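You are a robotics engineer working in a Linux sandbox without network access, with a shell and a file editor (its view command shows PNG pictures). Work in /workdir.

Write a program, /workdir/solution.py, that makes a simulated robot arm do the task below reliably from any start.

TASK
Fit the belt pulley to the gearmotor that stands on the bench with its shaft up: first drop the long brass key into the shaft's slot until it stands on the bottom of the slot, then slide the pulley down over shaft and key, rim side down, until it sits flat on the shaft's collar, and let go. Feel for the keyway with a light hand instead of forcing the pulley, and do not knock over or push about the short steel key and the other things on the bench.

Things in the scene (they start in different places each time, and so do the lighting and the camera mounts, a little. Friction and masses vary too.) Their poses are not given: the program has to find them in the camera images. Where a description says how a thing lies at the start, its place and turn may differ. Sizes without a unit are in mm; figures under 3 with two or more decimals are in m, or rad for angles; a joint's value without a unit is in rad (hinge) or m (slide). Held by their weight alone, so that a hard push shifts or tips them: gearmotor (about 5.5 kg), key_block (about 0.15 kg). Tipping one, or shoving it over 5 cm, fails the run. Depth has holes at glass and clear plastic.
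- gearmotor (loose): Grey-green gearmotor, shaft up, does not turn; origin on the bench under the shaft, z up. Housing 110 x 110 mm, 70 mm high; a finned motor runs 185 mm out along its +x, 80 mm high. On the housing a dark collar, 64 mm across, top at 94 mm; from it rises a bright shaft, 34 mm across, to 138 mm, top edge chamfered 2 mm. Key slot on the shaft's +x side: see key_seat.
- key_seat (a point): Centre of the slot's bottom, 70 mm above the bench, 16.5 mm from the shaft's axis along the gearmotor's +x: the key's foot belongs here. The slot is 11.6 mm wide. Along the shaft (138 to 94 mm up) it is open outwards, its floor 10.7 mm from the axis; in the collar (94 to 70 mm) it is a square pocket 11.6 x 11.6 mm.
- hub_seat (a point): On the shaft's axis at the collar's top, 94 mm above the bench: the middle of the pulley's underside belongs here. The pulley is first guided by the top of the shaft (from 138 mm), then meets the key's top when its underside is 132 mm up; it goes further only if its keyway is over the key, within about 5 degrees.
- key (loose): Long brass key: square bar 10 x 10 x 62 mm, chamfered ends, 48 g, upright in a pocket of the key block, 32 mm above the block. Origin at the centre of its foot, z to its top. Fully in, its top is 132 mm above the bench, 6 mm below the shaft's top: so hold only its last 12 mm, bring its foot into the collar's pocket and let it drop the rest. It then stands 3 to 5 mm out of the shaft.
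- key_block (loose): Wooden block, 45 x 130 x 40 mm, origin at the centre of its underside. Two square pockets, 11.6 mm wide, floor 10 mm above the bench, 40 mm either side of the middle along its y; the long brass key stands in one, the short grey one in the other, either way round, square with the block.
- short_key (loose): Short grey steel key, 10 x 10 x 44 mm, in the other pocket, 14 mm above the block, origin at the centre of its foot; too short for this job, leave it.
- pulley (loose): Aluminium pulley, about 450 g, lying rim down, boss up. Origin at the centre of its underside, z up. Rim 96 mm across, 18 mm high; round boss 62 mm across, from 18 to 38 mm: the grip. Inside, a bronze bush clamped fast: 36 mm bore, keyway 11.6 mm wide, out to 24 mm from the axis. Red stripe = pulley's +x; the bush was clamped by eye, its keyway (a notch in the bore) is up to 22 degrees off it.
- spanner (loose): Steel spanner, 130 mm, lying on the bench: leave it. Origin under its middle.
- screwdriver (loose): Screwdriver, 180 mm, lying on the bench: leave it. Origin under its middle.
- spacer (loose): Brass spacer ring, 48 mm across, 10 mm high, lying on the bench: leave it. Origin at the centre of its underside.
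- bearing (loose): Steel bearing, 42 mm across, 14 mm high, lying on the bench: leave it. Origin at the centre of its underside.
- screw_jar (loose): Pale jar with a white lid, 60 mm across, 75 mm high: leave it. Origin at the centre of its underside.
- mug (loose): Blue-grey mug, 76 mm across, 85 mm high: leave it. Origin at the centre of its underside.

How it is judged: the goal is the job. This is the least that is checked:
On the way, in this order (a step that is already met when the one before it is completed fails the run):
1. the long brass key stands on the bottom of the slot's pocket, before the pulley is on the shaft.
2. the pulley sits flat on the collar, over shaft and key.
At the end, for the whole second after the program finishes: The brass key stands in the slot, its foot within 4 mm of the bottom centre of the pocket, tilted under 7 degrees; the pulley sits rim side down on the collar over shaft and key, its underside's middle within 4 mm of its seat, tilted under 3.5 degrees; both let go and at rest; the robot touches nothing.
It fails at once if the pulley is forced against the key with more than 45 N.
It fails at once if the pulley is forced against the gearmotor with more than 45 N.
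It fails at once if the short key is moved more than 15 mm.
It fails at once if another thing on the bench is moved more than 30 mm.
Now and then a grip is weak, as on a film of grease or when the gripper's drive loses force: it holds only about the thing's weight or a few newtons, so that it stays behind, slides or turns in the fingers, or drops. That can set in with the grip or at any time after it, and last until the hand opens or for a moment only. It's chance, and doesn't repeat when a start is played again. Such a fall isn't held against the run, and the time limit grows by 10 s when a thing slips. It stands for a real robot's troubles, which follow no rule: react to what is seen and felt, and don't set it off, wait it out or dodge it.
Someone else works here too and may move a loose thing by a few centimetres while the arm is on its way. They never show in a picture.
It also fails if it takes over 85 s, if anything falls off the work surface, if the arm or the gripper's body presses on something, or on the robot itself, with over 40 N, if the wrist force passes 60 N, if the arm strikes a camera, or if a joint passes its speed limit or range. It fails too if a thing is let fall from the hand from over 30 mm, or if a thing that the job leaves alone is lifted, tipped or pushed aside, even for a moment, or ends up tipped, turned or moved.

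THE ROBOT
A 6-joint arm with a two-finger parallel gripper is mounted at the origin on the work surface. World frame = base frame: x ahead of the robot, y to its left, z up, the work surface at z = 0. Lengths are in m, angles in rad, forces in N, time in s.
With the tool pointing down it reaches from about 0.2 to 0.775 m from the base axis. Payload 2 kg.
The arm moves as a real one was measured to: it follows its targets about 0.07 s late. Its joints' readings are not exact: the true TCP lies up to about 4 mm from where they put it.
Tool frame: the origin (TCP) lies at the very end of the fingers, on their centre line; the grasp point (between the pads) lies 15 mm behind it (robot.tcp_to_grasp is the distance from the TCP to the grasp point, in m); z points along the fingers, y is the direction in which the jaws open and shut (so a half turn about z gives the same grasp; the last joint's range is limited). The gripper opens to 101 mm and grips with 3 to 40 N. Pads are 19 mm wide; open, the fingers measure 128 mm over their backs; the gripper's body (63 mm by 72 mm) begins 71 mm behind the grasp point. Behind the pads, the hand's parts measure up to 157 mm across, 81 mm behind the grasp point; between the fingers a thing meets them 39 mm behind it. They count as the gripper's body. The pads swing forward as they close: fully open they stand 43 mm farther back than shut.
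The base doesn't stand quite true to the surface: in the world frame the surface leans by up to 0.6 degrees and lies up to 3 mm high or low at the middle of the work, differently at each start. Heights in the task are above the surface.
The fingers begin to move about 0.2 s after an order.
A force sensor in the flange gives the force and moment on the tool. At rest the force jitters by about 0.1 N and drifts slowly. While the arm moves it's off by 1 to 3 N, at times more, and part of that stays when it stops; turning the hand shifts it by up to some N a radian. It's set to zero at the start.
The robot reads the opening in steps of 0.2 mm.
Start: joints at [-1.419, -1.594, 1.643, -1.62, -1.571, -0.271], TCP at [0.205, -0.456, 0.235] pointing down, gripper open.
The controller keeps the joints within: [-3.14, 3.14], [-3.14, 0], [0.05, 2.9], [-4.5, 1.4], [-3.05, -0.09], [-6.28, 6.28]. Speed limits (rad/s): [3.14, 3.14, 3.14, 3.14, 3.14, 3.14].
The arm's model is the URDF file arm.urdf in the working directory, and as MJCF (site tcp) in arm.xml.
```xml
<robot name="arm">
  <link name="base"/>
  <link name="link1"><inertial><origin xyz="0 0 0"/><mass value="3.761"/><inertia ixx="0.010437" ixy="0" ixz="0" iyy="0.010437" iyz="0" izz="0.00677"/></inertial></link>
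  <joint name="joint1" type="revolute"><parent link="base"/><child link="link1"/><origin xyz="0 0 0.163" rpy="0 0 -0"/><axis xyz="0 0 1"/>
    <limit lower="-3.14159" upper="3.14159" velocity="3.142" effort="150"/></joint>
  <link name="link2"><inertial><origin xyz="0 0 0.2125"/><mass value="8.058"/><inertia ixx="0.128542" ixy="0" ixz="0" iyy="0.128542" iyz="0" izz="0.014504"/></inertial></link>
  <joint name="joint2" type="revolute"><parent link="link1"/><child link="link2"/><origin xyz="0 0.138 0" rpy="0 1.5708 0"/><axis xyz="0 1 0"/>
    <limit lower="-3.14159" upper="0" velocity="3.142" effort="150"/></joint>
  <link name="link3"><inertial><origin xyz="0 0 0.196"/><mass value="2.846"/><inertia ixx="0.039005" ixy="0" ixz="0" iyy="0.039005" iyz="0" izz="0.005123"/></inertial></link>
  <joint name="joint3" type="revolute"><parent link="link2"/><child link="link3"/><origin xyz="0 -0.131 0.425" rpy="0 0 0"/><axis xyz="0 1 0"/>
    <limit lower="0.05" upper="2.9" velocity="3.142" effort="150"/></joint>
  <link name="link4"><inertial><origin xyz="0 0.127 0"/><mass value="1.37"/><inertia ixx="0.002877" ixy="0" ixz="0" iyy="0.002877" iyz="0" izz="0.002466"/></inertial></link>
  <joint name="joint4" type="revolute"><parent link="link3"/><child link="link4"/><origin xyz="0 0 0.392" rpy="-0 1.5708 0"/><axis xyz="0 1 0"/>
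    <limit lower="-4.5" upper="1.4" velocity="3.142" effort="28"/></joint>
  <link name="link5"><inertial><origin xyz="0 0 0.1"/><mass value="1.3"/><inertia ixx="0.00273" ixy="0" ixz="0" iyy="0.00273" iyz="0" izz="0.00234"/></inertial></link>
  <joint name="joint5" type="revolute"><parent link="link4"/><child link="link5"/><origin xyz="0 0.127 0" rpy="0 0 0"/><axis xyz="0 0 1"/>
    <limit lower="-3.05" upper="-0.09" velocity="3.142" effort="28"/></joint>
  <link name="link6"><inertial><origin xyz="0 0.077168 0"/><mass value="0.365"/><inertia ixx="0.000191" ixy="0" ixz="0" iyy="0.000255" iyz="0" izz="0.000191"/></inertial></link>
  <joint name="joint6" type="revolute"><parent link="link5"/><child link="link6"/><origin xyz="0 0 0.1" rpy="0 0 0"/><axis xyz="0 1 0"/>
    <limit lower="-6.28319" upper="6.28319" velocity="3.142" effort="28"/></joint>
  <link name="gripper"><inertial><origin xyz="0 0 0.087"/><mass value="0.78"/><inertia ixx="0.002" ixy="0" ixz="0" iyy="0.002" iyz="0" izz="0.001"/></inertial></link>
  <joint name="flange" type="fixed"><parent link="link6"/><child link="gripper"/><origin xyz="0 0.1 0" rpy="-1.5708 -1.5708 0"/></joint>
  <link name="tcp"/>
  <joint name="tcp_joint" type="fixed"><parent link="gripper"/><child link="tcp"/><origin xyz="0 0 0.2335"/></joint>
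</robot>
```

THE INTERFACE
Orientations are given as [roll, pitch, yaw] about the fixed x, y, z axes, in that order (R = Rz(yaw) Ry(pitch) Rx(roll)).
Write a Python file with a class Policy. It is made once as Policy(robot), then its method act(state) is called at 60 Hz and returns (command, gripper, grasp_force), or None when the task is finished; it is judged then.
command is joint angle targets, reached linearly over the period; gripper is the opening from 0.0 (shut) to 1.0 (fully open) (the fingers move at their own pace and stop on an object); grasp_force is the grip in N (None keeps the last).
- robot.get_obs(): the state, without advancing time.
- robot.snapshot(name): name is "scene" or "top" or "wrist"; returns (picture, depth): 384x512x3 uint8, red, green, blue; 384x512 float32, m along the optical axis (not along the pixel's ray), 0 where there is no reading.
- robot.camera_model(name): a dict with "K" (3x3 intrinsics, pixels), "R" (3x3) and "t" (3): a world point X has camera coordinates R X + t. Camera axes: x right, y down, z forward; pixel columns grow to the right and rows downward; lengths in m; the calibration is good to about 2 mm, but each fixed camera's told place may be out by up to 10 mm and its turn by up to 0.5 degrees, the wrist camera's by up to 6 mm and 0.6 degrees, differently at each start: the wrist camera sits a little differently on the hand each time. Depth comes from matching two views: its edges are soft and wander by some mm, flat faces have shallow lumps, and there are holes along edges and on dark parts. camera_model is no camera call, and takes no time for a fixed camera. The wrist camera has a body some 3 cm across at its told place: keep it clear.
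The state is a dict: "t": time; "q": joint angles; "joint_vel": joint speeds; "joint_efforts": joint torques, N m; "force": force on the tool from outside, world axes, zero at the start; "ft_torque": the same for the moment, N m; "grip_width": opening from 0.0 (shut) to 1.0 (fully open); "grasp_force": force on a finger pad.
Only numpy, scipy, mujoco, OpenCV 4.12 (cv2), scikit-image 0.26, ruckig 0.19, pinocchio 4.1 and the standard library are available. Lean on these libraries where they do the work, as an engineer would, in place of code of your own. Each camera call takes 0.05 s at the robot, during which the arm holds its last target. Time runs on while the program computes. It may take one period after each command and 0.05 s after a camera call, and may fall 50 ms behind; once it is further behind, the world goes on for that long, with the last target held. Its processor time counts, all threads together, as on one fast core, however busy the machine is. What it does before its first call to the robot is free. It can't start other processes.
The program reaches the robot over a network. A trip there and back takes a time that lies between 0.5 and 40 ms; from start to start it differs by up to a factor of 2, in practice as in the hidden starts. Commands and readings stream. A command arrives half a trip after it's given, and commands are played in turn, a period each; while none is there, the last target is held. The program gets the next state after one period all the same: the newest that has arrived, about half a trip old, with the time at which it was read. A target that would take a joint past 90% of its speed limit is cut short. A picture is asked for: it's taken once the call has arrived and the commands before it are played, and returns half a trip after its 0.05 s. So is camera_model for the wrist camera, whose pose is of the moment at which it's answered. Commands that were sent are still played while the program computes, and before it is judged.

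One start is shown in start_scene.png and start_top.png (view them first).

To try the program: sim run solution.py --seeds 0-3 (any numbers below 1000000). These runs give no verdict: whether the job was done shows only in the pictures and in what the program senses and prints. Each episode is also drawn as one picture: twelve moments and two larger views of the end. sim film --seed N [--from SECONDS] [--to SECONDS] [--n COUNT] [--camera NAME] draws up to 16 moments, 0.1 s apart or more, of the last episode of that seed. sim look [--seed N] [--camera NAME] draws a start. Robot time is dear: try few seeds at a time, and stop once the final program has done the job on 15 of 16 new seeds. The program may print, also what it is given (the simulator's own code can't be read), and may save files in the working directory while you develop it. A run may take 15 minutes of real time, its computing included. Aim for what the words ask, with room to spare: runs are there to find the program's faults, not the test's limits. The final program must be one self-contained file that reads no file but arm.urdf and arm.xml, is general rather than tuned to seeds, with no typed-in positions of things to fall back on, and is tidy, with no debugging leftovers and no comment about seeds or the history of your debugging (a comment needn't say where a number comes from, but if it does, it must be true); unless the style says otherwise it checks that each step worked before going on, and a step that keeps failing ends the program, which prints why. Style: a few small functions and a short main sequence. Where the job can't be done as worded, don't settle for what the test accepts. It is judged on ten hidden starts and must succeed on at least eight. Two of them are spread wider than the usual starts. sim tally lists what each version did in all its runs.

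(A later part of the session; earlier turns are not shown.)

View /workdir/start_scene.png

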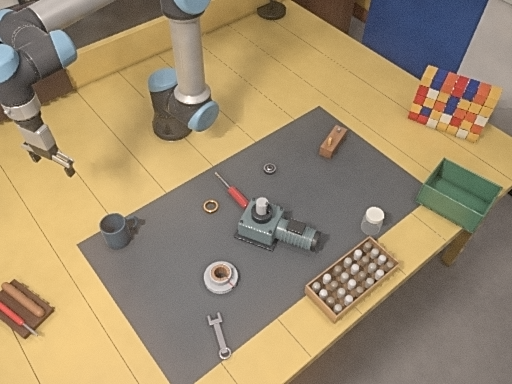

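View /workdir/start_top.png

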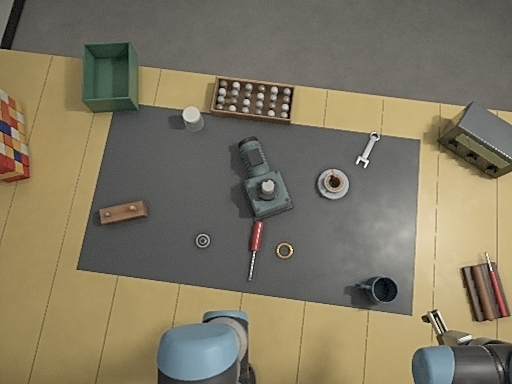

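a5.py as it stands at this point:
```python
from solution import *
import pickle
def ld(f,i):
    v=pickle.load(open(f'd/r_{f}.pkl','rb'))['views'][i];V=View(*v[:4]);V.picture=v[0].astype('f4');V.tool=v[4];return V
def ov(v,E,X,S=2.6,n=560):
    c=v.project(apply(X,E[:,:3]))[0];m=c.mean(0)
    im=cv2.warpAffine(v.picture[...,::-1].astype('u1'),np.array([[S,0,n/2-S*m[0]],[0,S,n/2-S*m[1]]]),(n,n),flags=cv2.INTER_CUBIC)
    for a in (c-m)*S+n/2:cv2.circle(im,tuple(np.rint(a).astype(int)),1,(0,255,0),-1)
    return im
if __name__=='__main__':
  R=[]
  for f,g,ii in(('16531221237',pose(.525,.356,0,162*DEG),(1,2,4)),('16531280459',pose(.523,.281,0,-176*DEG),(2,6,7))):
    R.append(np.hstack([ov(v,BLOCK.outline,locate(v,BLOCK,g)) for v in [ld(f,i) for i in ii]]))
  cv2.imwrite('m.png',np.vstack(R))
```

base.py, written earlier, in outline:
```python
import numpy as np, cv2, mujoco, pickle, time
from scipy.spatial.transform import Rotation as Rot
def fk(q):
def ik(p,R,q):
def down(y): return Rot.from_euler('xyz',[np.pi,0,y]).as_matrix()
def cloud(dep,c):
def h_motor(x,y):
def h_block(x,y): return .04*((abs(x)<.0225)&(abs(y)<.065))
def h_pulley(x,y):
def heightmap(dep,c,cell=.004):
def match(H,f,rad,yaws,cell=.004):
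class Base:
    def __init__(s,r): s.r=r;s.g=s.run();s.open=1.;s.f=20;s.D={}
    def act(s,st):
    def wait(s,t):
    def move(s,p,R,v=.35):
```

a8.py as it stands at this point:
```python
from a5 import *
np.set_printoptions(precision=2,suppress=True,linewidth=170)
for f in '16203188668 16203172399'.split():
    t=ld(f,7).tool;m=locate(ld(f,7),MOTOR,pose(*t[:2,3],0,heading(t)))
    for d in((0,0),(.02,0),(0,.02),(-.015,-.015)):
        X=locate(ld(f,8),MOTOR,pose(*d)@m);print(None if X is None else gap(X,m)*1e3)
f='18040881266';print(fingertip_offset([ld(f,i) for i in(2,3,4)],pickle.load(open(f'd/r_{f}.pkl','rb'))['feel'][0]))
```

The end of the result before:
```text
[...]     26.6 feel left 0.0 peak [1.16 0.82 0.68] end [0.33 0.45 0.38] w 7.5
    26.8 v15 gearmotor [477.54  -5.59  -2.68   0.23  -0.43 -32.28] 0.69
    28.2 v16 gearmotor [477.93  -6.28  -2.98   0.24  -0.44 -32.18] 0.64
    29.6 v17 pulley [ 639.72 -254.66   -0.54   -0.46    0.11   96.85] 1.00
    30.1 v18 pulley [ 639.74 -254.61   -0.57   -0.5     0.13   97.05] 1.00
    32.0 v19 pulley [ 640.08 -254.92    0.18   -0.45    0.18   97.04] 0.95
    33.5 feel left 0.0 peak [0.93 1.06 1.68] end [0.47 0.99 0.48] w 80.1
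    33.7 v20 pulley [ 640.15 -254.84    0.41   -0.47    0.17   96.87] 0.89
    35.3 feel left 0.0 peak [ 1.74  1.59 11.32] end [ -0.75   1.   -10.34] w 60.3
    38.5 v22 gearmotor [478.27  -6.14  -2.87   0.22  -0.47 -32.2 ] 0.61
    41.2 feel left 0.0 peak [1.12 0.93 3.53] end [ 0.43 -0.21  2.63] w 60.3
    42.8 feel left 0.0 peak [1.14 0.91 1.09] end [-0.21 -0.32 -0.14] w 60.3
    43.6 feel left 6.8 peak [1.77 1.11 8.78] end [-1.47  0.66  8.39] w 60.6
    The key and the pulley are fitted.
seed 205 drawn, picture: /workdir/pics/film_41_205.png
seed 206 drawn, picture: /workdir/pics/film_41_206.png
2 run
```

```bash
cd /workdir; cat > a8.py <<'E'
from a5 import *
np.set_printoptions(precision=2,suppress=True,linewidth=170)
f='18407846658';m=locate(ld(f,16),MOTOR,pose(.478,-.006,0,-.56));p=fit_pulley(ld(f,-1),m@HUB_SEAT);print((inv(m)@p)[:3,3]*1e3,lean(m,p)/DEG)
import base
L=pickle.load(open(f'd/r_{f}.pkl','rb'));a,b=L['feel'][-2][0],L['feel'][-1][1]
for s,q,o in L['st'][a-130:b:14]:print('%.1f %.1f %.1f %.1f'%(s['t'],base.fk(s['q'])[0][2]*1e3,s['grip_width']*101,s['grasp_force']),s['force'])
E
python a8.py; sim run solution.py --seeds 300-307 | grep -v drawn
```

```text
[-0.55  0.07 94.33] 6.361888850989031e-15
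39.1 148.1 60.3 45.1 [ 0.16  0.74 -3.38]
39.3 146.5 60.3 45.1 [ 0.63  0.14 -3.77]
39.6 144.9 60.3 45.1 [ 0.5   0.49 -4.03]
39.8 143.2 60.3 45.1 [ 0.33  0.43 -3.65]
40.0 141.6 60.3 45.1 [-0.31 -0.   -4.55]
40.3 139.9 60.3 45.1 [-0.22  0.68 -3.46]
40.5 138.3 60.3 45.1 [-0.36  0.75 -4.79]
40.7 136.7 60.3 45.1 [ 0.26  0.38 -4.37]
41.0 135.1 60.3 45.1 [-1.1   0.91 -5.31]
41.2 133.4 60.3 45.1 [-0.4   0.45 -4.13]
41.4 132.5 60.3 45.1 [ 0.21  0.03 -4.47]
41.7 129.2 60.3 45.1 [ 0.1 -0.1 -3.4]
41.9 124.5 60.3 45.1 [-0.16  0.21 -4.3 ]
42.1 119.8 60.3 45.1 [ 0.15  0.25 -4.39]
42.4 115.2 60.3 45.1 [ 0.24  0.83 -4.95]
42.6 110.5 60.3 45.1 [ 0.48 -0.06 -4.68]
42.8 105.8 60.3 45.1 [ 0.01 -0.1  -4.35]
43.1 104.3 60.3 45.1 [ 1.21 -0.18 -3.9 ]
43.3 103.8 60.6 35.4 [-1.13  0.93  3.96]
43.5 103.8 60.6 35.3 [-1.43  0.76  4.12]
seed 300: ran (42.68 s, 1.2 s of it while the program computed)
  peaks (forces smoothed over 0.04 s; joint_speed as a share of its limit): {'wrist_N': 12.26, 'joint_speed': 0.72}; upsets: ['gearmotor was moved 15 mm at 7.9 s']
  printed:
    13.4 s, install_key: the key stayed behind
    The key and the pulley are fitted.
seed 301: ran (40.48 s, 1.22 s of it while the program computed)
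  peaks (forces smoothed over 0.04 s; joint_speed as a share of its limit): {'wrist_N': 8.95, 'joint_speed': 0.72}; upsets: ['gearmotor was moved 23 mm at 8.6 s']
  printed:
    The key and the pulley are fitted.
seed 302: ran (40.4 s, 1.18 s of it while the program computed)
  peaks (forces smoothed over 0.04 s; joint_speed as a share of its limit): {'wrist_N': 8.46, 'joint_speed': 0.72}; upsets: ['gearmotor was moved 35 mm at 8.5 s']
  printed:
    The key and the pulley are fitted.
seed 303: ran (38.81 s, 1.27 s of it while the program computed)
  peaks (forces smoothed over 0.04 s; joint_speed as a share of its limit): {'wrist_N': 12.05, 'joint_speed': 0.72}
  printed:
    The key and the pulley are fitted.
seed 304: ran (41.63 s, 1.19 s of it while the program computed)
  peaks (forces smoothed over 0.04 s; joint_speed as a share of its limit): {'wrist_N': 7.23, 'joint_speed': 0.72}
  printed:
    The key and the pulley are fitted.
seed 305: ran (48.02 s, 1.5 s of it while the program computed)
  peaks (forces smoothed over 0.04 s; joint_speed as a share of its limit): {'wrist_N': 16.29, 'joint_speed': 0.72}; upsets: ['gearmotor was moved 32 mm at 8.6 s']
  printed:
    30.1 s, install_pulley: the pulley did not come up with the hand
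    The key and the pulley are fitted.
seed 306: ran (41.18 s, 1.09 s of it while the program computed)
  peaks (forces smoothed over 0.04 s; joint_speed as a share of its limit): {'wrist_N': 8.11, 'joint_speed': 0.72}; upsets: ['gearmotor was moved 31 mm at 8.5 s']
  printed:
    The key and the pulley are fitted.
seed 307: ran (40.13 s, 1.31 s of it while the program computed)
  peaks (forces smoothed over 0.04 s; joint_speed as a share of its limit): {'wrist_N': 8.53, 'joint_speed': 0.72}
  printed:
    The key and the pulley are fitted.
8 run
```

```bash
cd /workdir; sim run solution.py --seeds 308-315 | grep -v drawn; python - <<'E'
import cv2,glob,numpy as np
T=[]
for s in range(300,316):
    im=cv2.imread(sorted(glob.glob(f'pics/film_*_{s}.png'))[-1]);c=cv2.resize(im[770:1000,145:375],(400,400),interpolation=cv2.INTER_CUBIC);cv2.putText(c,str(s),(5,25),0,.8,(0,255,255),2);T.append(c)
cv2.imwrite('m.png',np.vstack([np.hstack(T[i:i+4]) for i in range(0,16,4)]))
E
```

View /workdir/m.png

```text
seed 308: ran (41.15 s, 1.32 s of it while the program computed)
  peaks (forces smoothed over 0.04 s; joint_speed as a share of its limit): {'wrist_N': 8.08, 'joint_speed': 0.72}; upsets: ['gearmotor was moved 21 mm at 8.6 s']
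  printed:
    The key and the pulley are fitted.
seed 309: ran (49.75 s, 1.71 s of it while the program computed)
  peaks (forces smoothed over 0.04 s; joint_speed as a share of its limit): {'wrist_N': 9.39, 'joint_speed': 0.72}
  printed:
    32.3 s, install_pulley: the pulley is not on the shaft
    The key and the pulley are fitted.
seed 310: ran (38.5 s, 1.22 s of it while the program computed)
  peaks (forces smoothed over 0.04 s; joint_speed as a share of its limit): {'wrist_N': 10.51, 'joint_speed': 0.72}
  printed:
    The key and the pulley are fitted.
seed 311: ran (41.14 s, 1.16 s of it while the program computed)
  peaks (forces smoothed over 0.04 s; joint_speed as a share of its limit): {'wrist_N': 11.83, 'joint_speed': 0.72}
  printed:
    The key and the pulley are fitted.
seed 312: ran (45.82 s, 1.48 s of it while the program computed)
  peaks (forces smoothed over 0.04 s; joint_speed as a share of its limit): {'wrist_N': 23.72, 'joint_speed': 0.72}; upsets: ['gearmotor was moved 31 mm at 8.6 s']
  printed:
    29.5 s, install_pulley: the pulley did not come up with the hand
    The key and the pulley are fitted.
seed 313: ran (41.37 s, 1.32 s of it while the program computed)
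  peaks (forces smoothed over 0.04 s; joint_speed as a share of its limit): {'wrist_N': 8.18, 'joint_speed': 0.72}; upsets: ['gearmotor was moved 16 mm at 8.3 s']
  printed:
    The key and the pulley are fitted.
seed 314: ran (40.27 s, 1.17 s of it while the program computed)
  peaks (forces smoothed over 0.04 s; joint_speed as a share of its limit): {'wrist_N': 8.35, 'joint_speed': 0.72}; upsets: ['gearmotor was moved 18 mm at 8.3 s']
  printed:
    The key and the pulley are fitted.
seed 315: ran (41.8 s, 1.29 s of it while the program computed)
  peaks (forces smoothed over 0.04 s; joint_speed as a share of its limit): {'wrist_N': 7.92, 'joint_speed': 0.72}
  printed:
    The key and the pulley are fitted.
8 run
```

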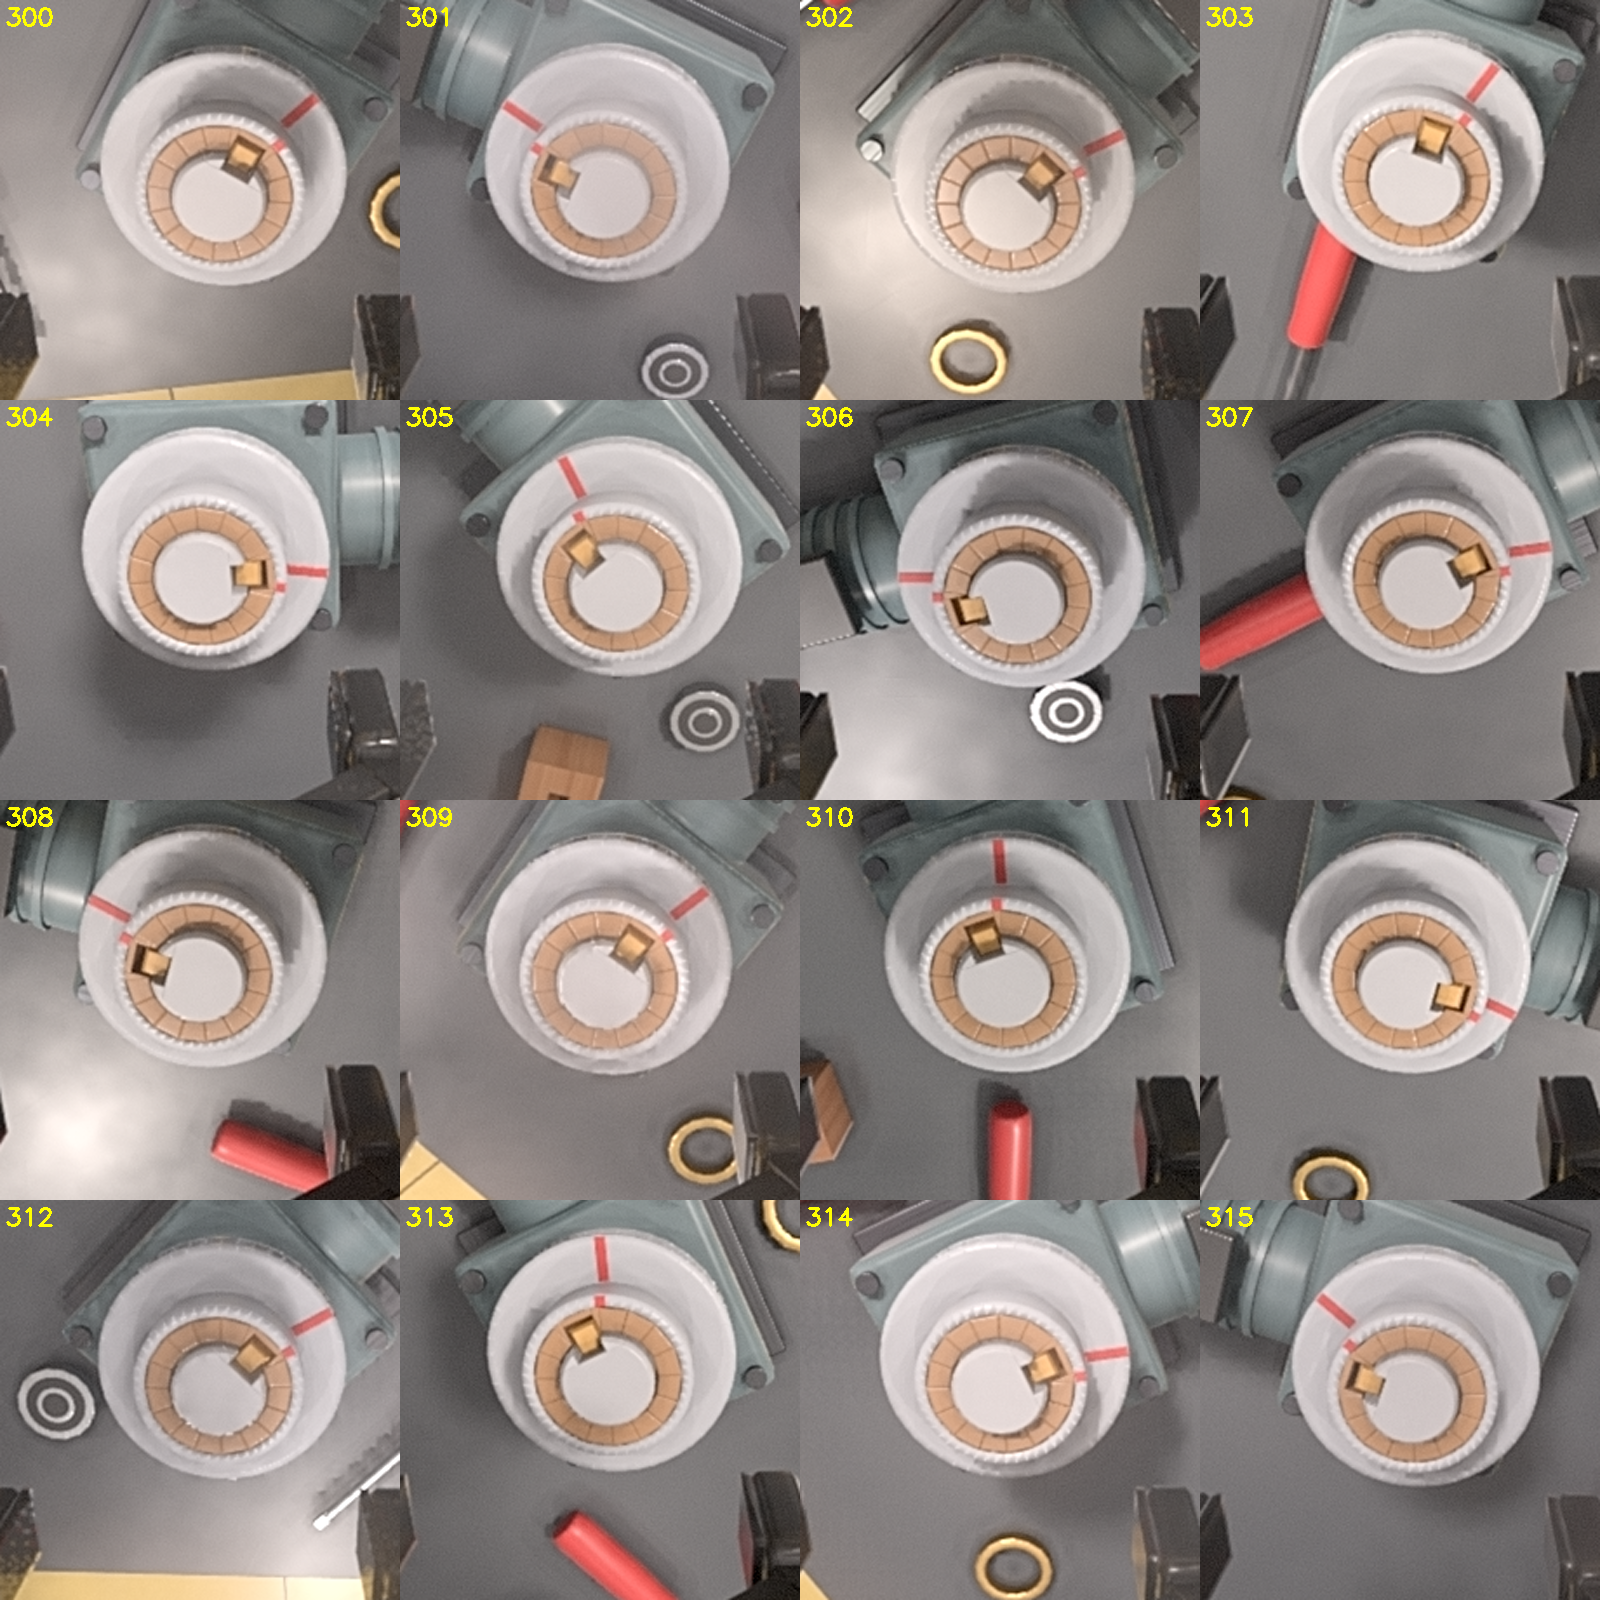

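```bash
cd /workdir; sim film --seed 309 --from 27.5 --to 31 --n 8 --camera wrist; sim film --seed 312 --from 26.3 --to 29.5 --n 8 --camera wrist; sim film --seed 305 --from 27 --to 30.1 --n 4 --camera wrist; python - <<'E'
import cv2,glob,numpy as np
cv2.imwrite('m.png',np.vstack([cv2.imread(sorted(glob.glob(f'pics/part_*_{s}.png'))[-1]) for s in(309,312,305)]))
T=[]
for s in range(300,316):
    im=cv2.imread(sorted(glob.glob(f'pics/film_*_{s}.png'))[-1]);a,b=(cv2.cvtColor(x,cv2.COLOR_BGR2GRAY)[50:,30:270] for x in(im[:225,:300],im[450:675,900:]))
    T.append(cv2.resize(np.dstack([a,b,a]),None,fx=2,fy=2,interpolation=cv2.INTER_CUBIC))
cv2.imwrite('m2.png',np.vstack([np.hstack(T[i:i+4]) for i in range(0,16,4)]))
E
sim tally solution.py | tail -25; grep -n "print\|seed\|STAT" solution.py; wc -l solution.py
```

View /workdir/m.png

View /workdir/m2.png

```text
picture: /workdir/pics/part_1_309.png
picture: /workdir/pics/part_2_312.png
picture: /workdir/pics/part_3_305.png
versions 1-6: 17 runs
version 7, dev.py: 3 runs, on seeds 7-9; peak wrist force 15 N, highest fall 123 mm, largest shift of a thing to be left alone 0 mm
version 8, dev.py: 1 runs, on seeds 10; peak wrist force 8 N, highest fall 5 mm, largest shift of a thing to be left alone 0 mm
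version 9, dev.py: 1 runs, on seeds 11; peak wrist force 10 N, highest fall 50 mm, largest shift of a thing to be left alone 0 mm
version 10, dev.py: 1 runs, on seeds 12; peak wrist force 9 N, highest fall 6 mm, largest shift of a thing to be left alone 0 mm
version 11, solution.py: 4 runs, on seeds 100-103; peak wrist force 11 N, highest fall 12 mm, largest shift of a thing to be left alone 0 mm
version 12, dev.py: 1 runs, on seeds 12; peak wrist force 9 N, highest fall 5 mm, largest shift of a thing to be left alone 0 mm
version 13, dev.py: 1 runs, on seeds 8; peak wrist force 4 N, highest fall 110 mm, largest shift of a thing to be left alone 0 mm
version 14, dev.py: 1 runs, on seeds 8; peak wrist force 8 N, highest fall 110 mm, largest shift of a thing to be left alone 0 mm
version 15, solution.py: 8 runs, on seeds 200-207; peak wrist force 10 N, highest fall 12 mm, largest shift of a thing to be left alone 0 mm
version 16, dev.py: 1 runs, on seeds 205; peak wrist force 3 N, highest fall 0 mm, largest shift of a thing to be left alone 0 mm
version 17, dev.py: 2 runs, on seeds 205-206; peak wrist force 9 N, highest fall 6 mm, largest shift of a thing to be left alone 0 mm
version 18, solution.py as it stands: 16 runs, on seeds 300-315; peak wrist force 24 N, highest fall 14 mm, largest shift of a thing to be left alone 0 mm
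324:    for label in np.nonzero(stats[:, cv2.CC_STAT_AREA] > 120)[0][1:]:
820:                print(f"{arm.state['t']:.1f} s, {step.__name__}: {reason}")
822:            print(f"Giving up: {step.__name__} failed {TRIES} times.")
824:    print("The key and the pulley are fitted.")
836 solution.py
```

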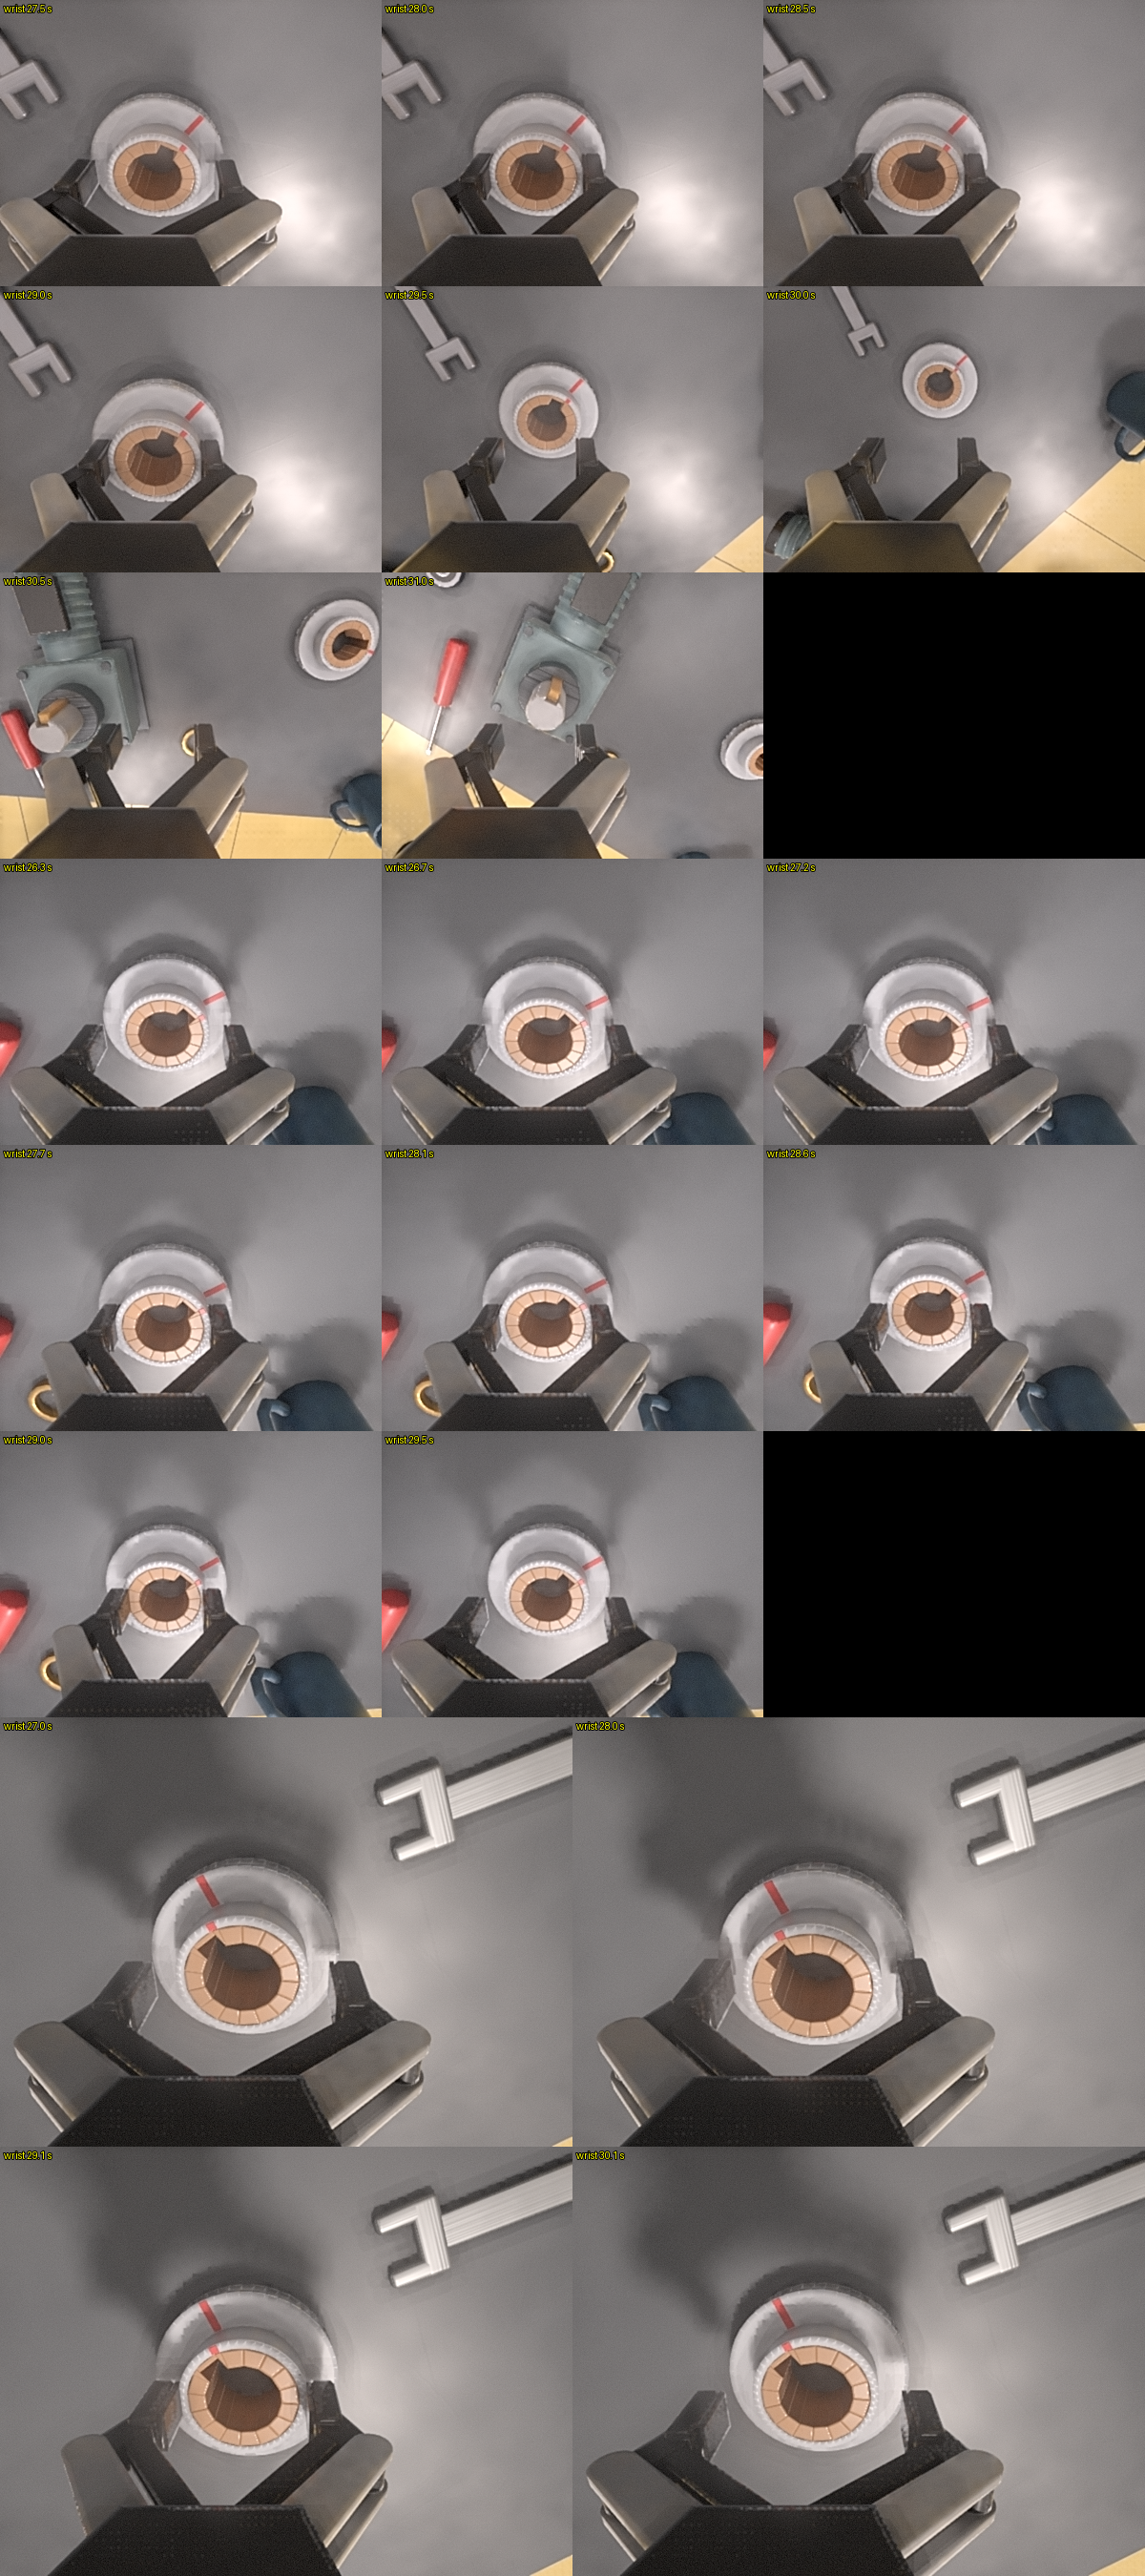

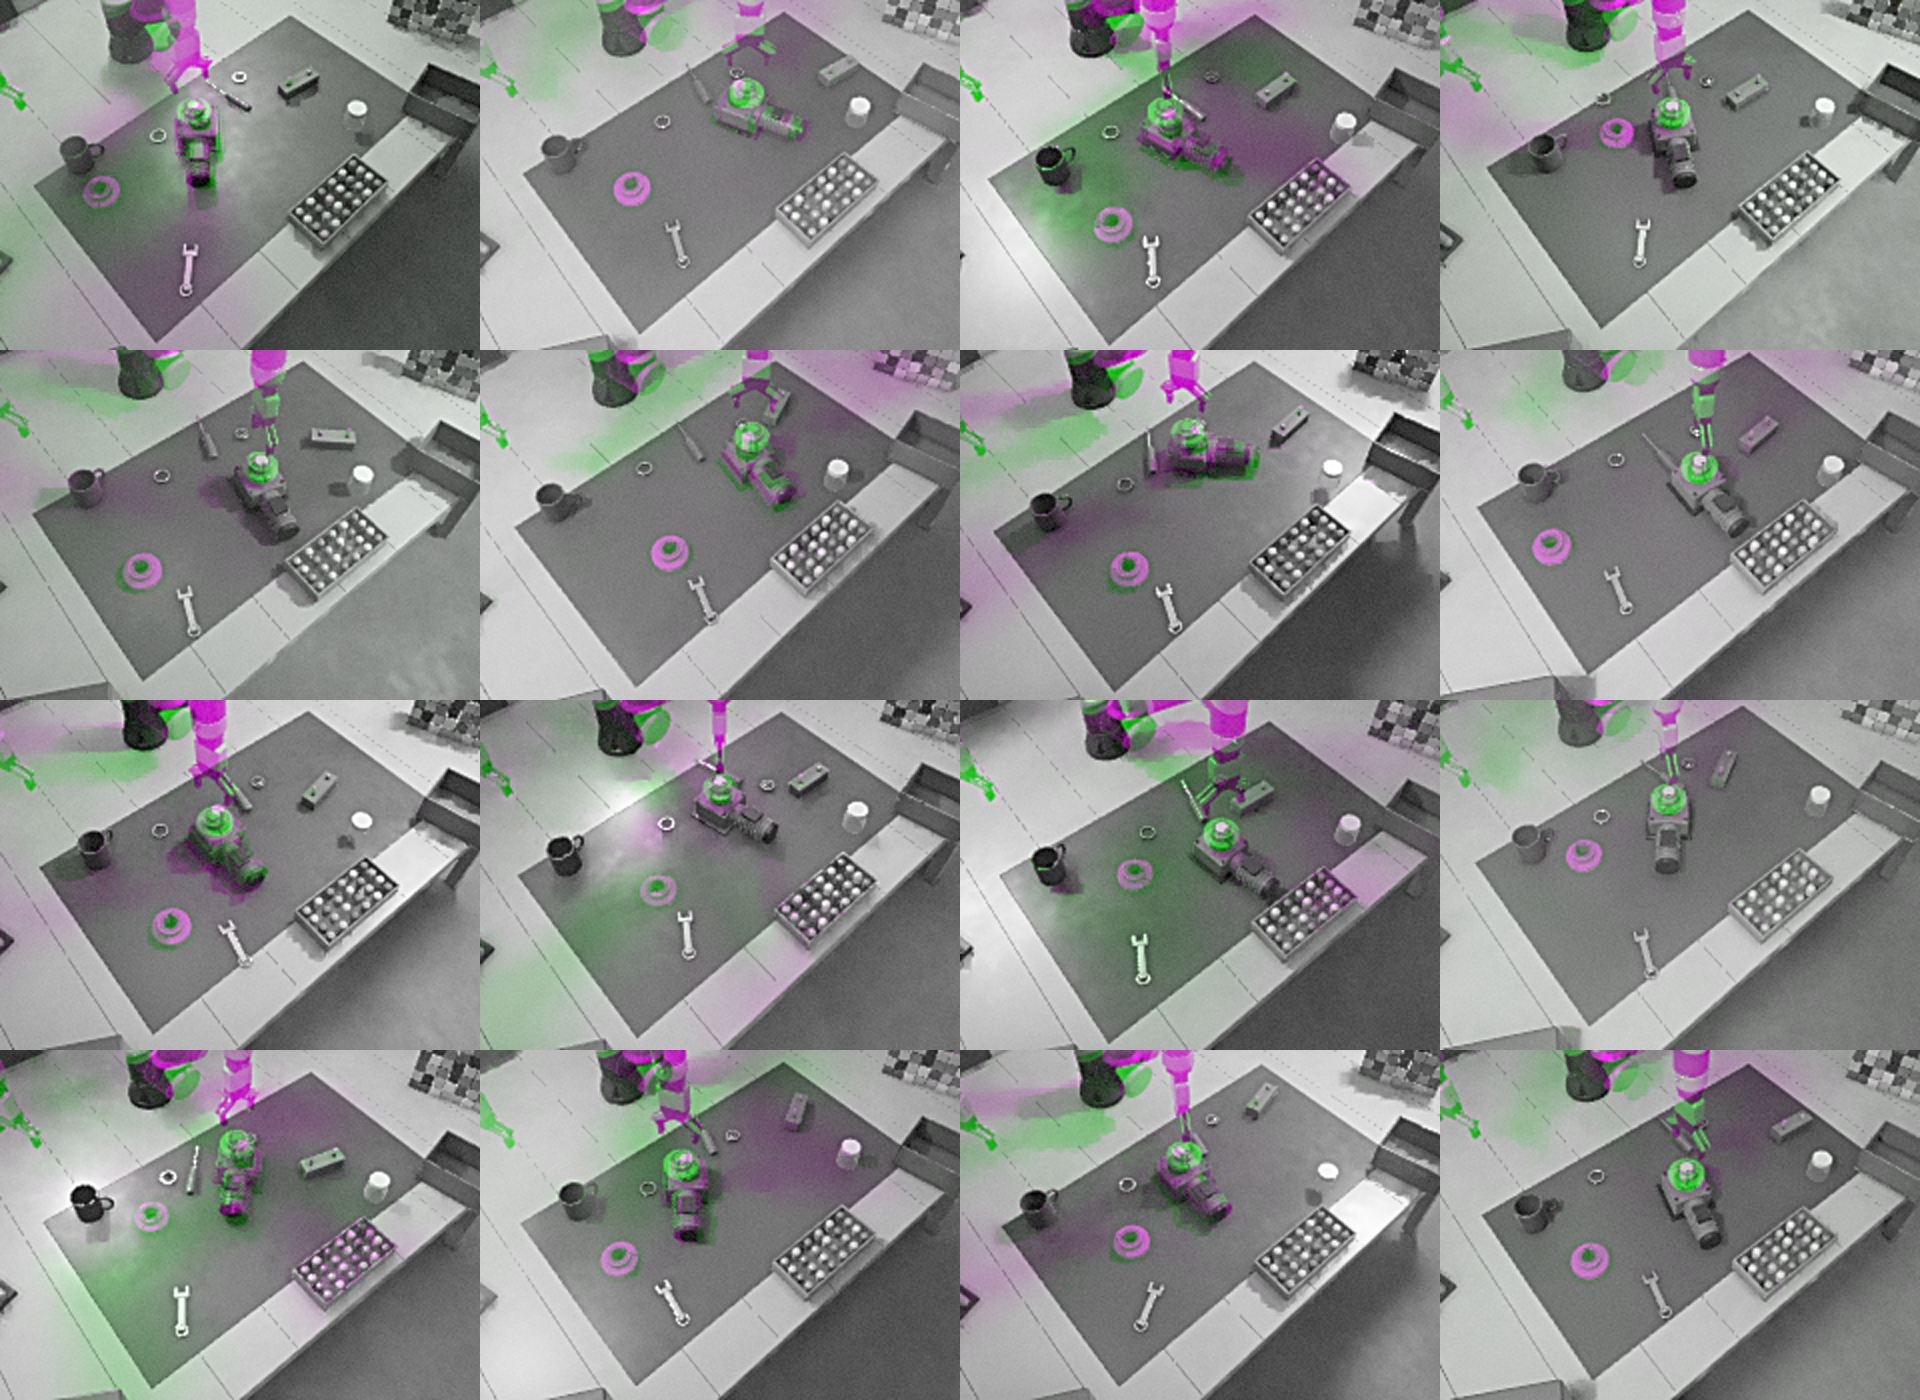

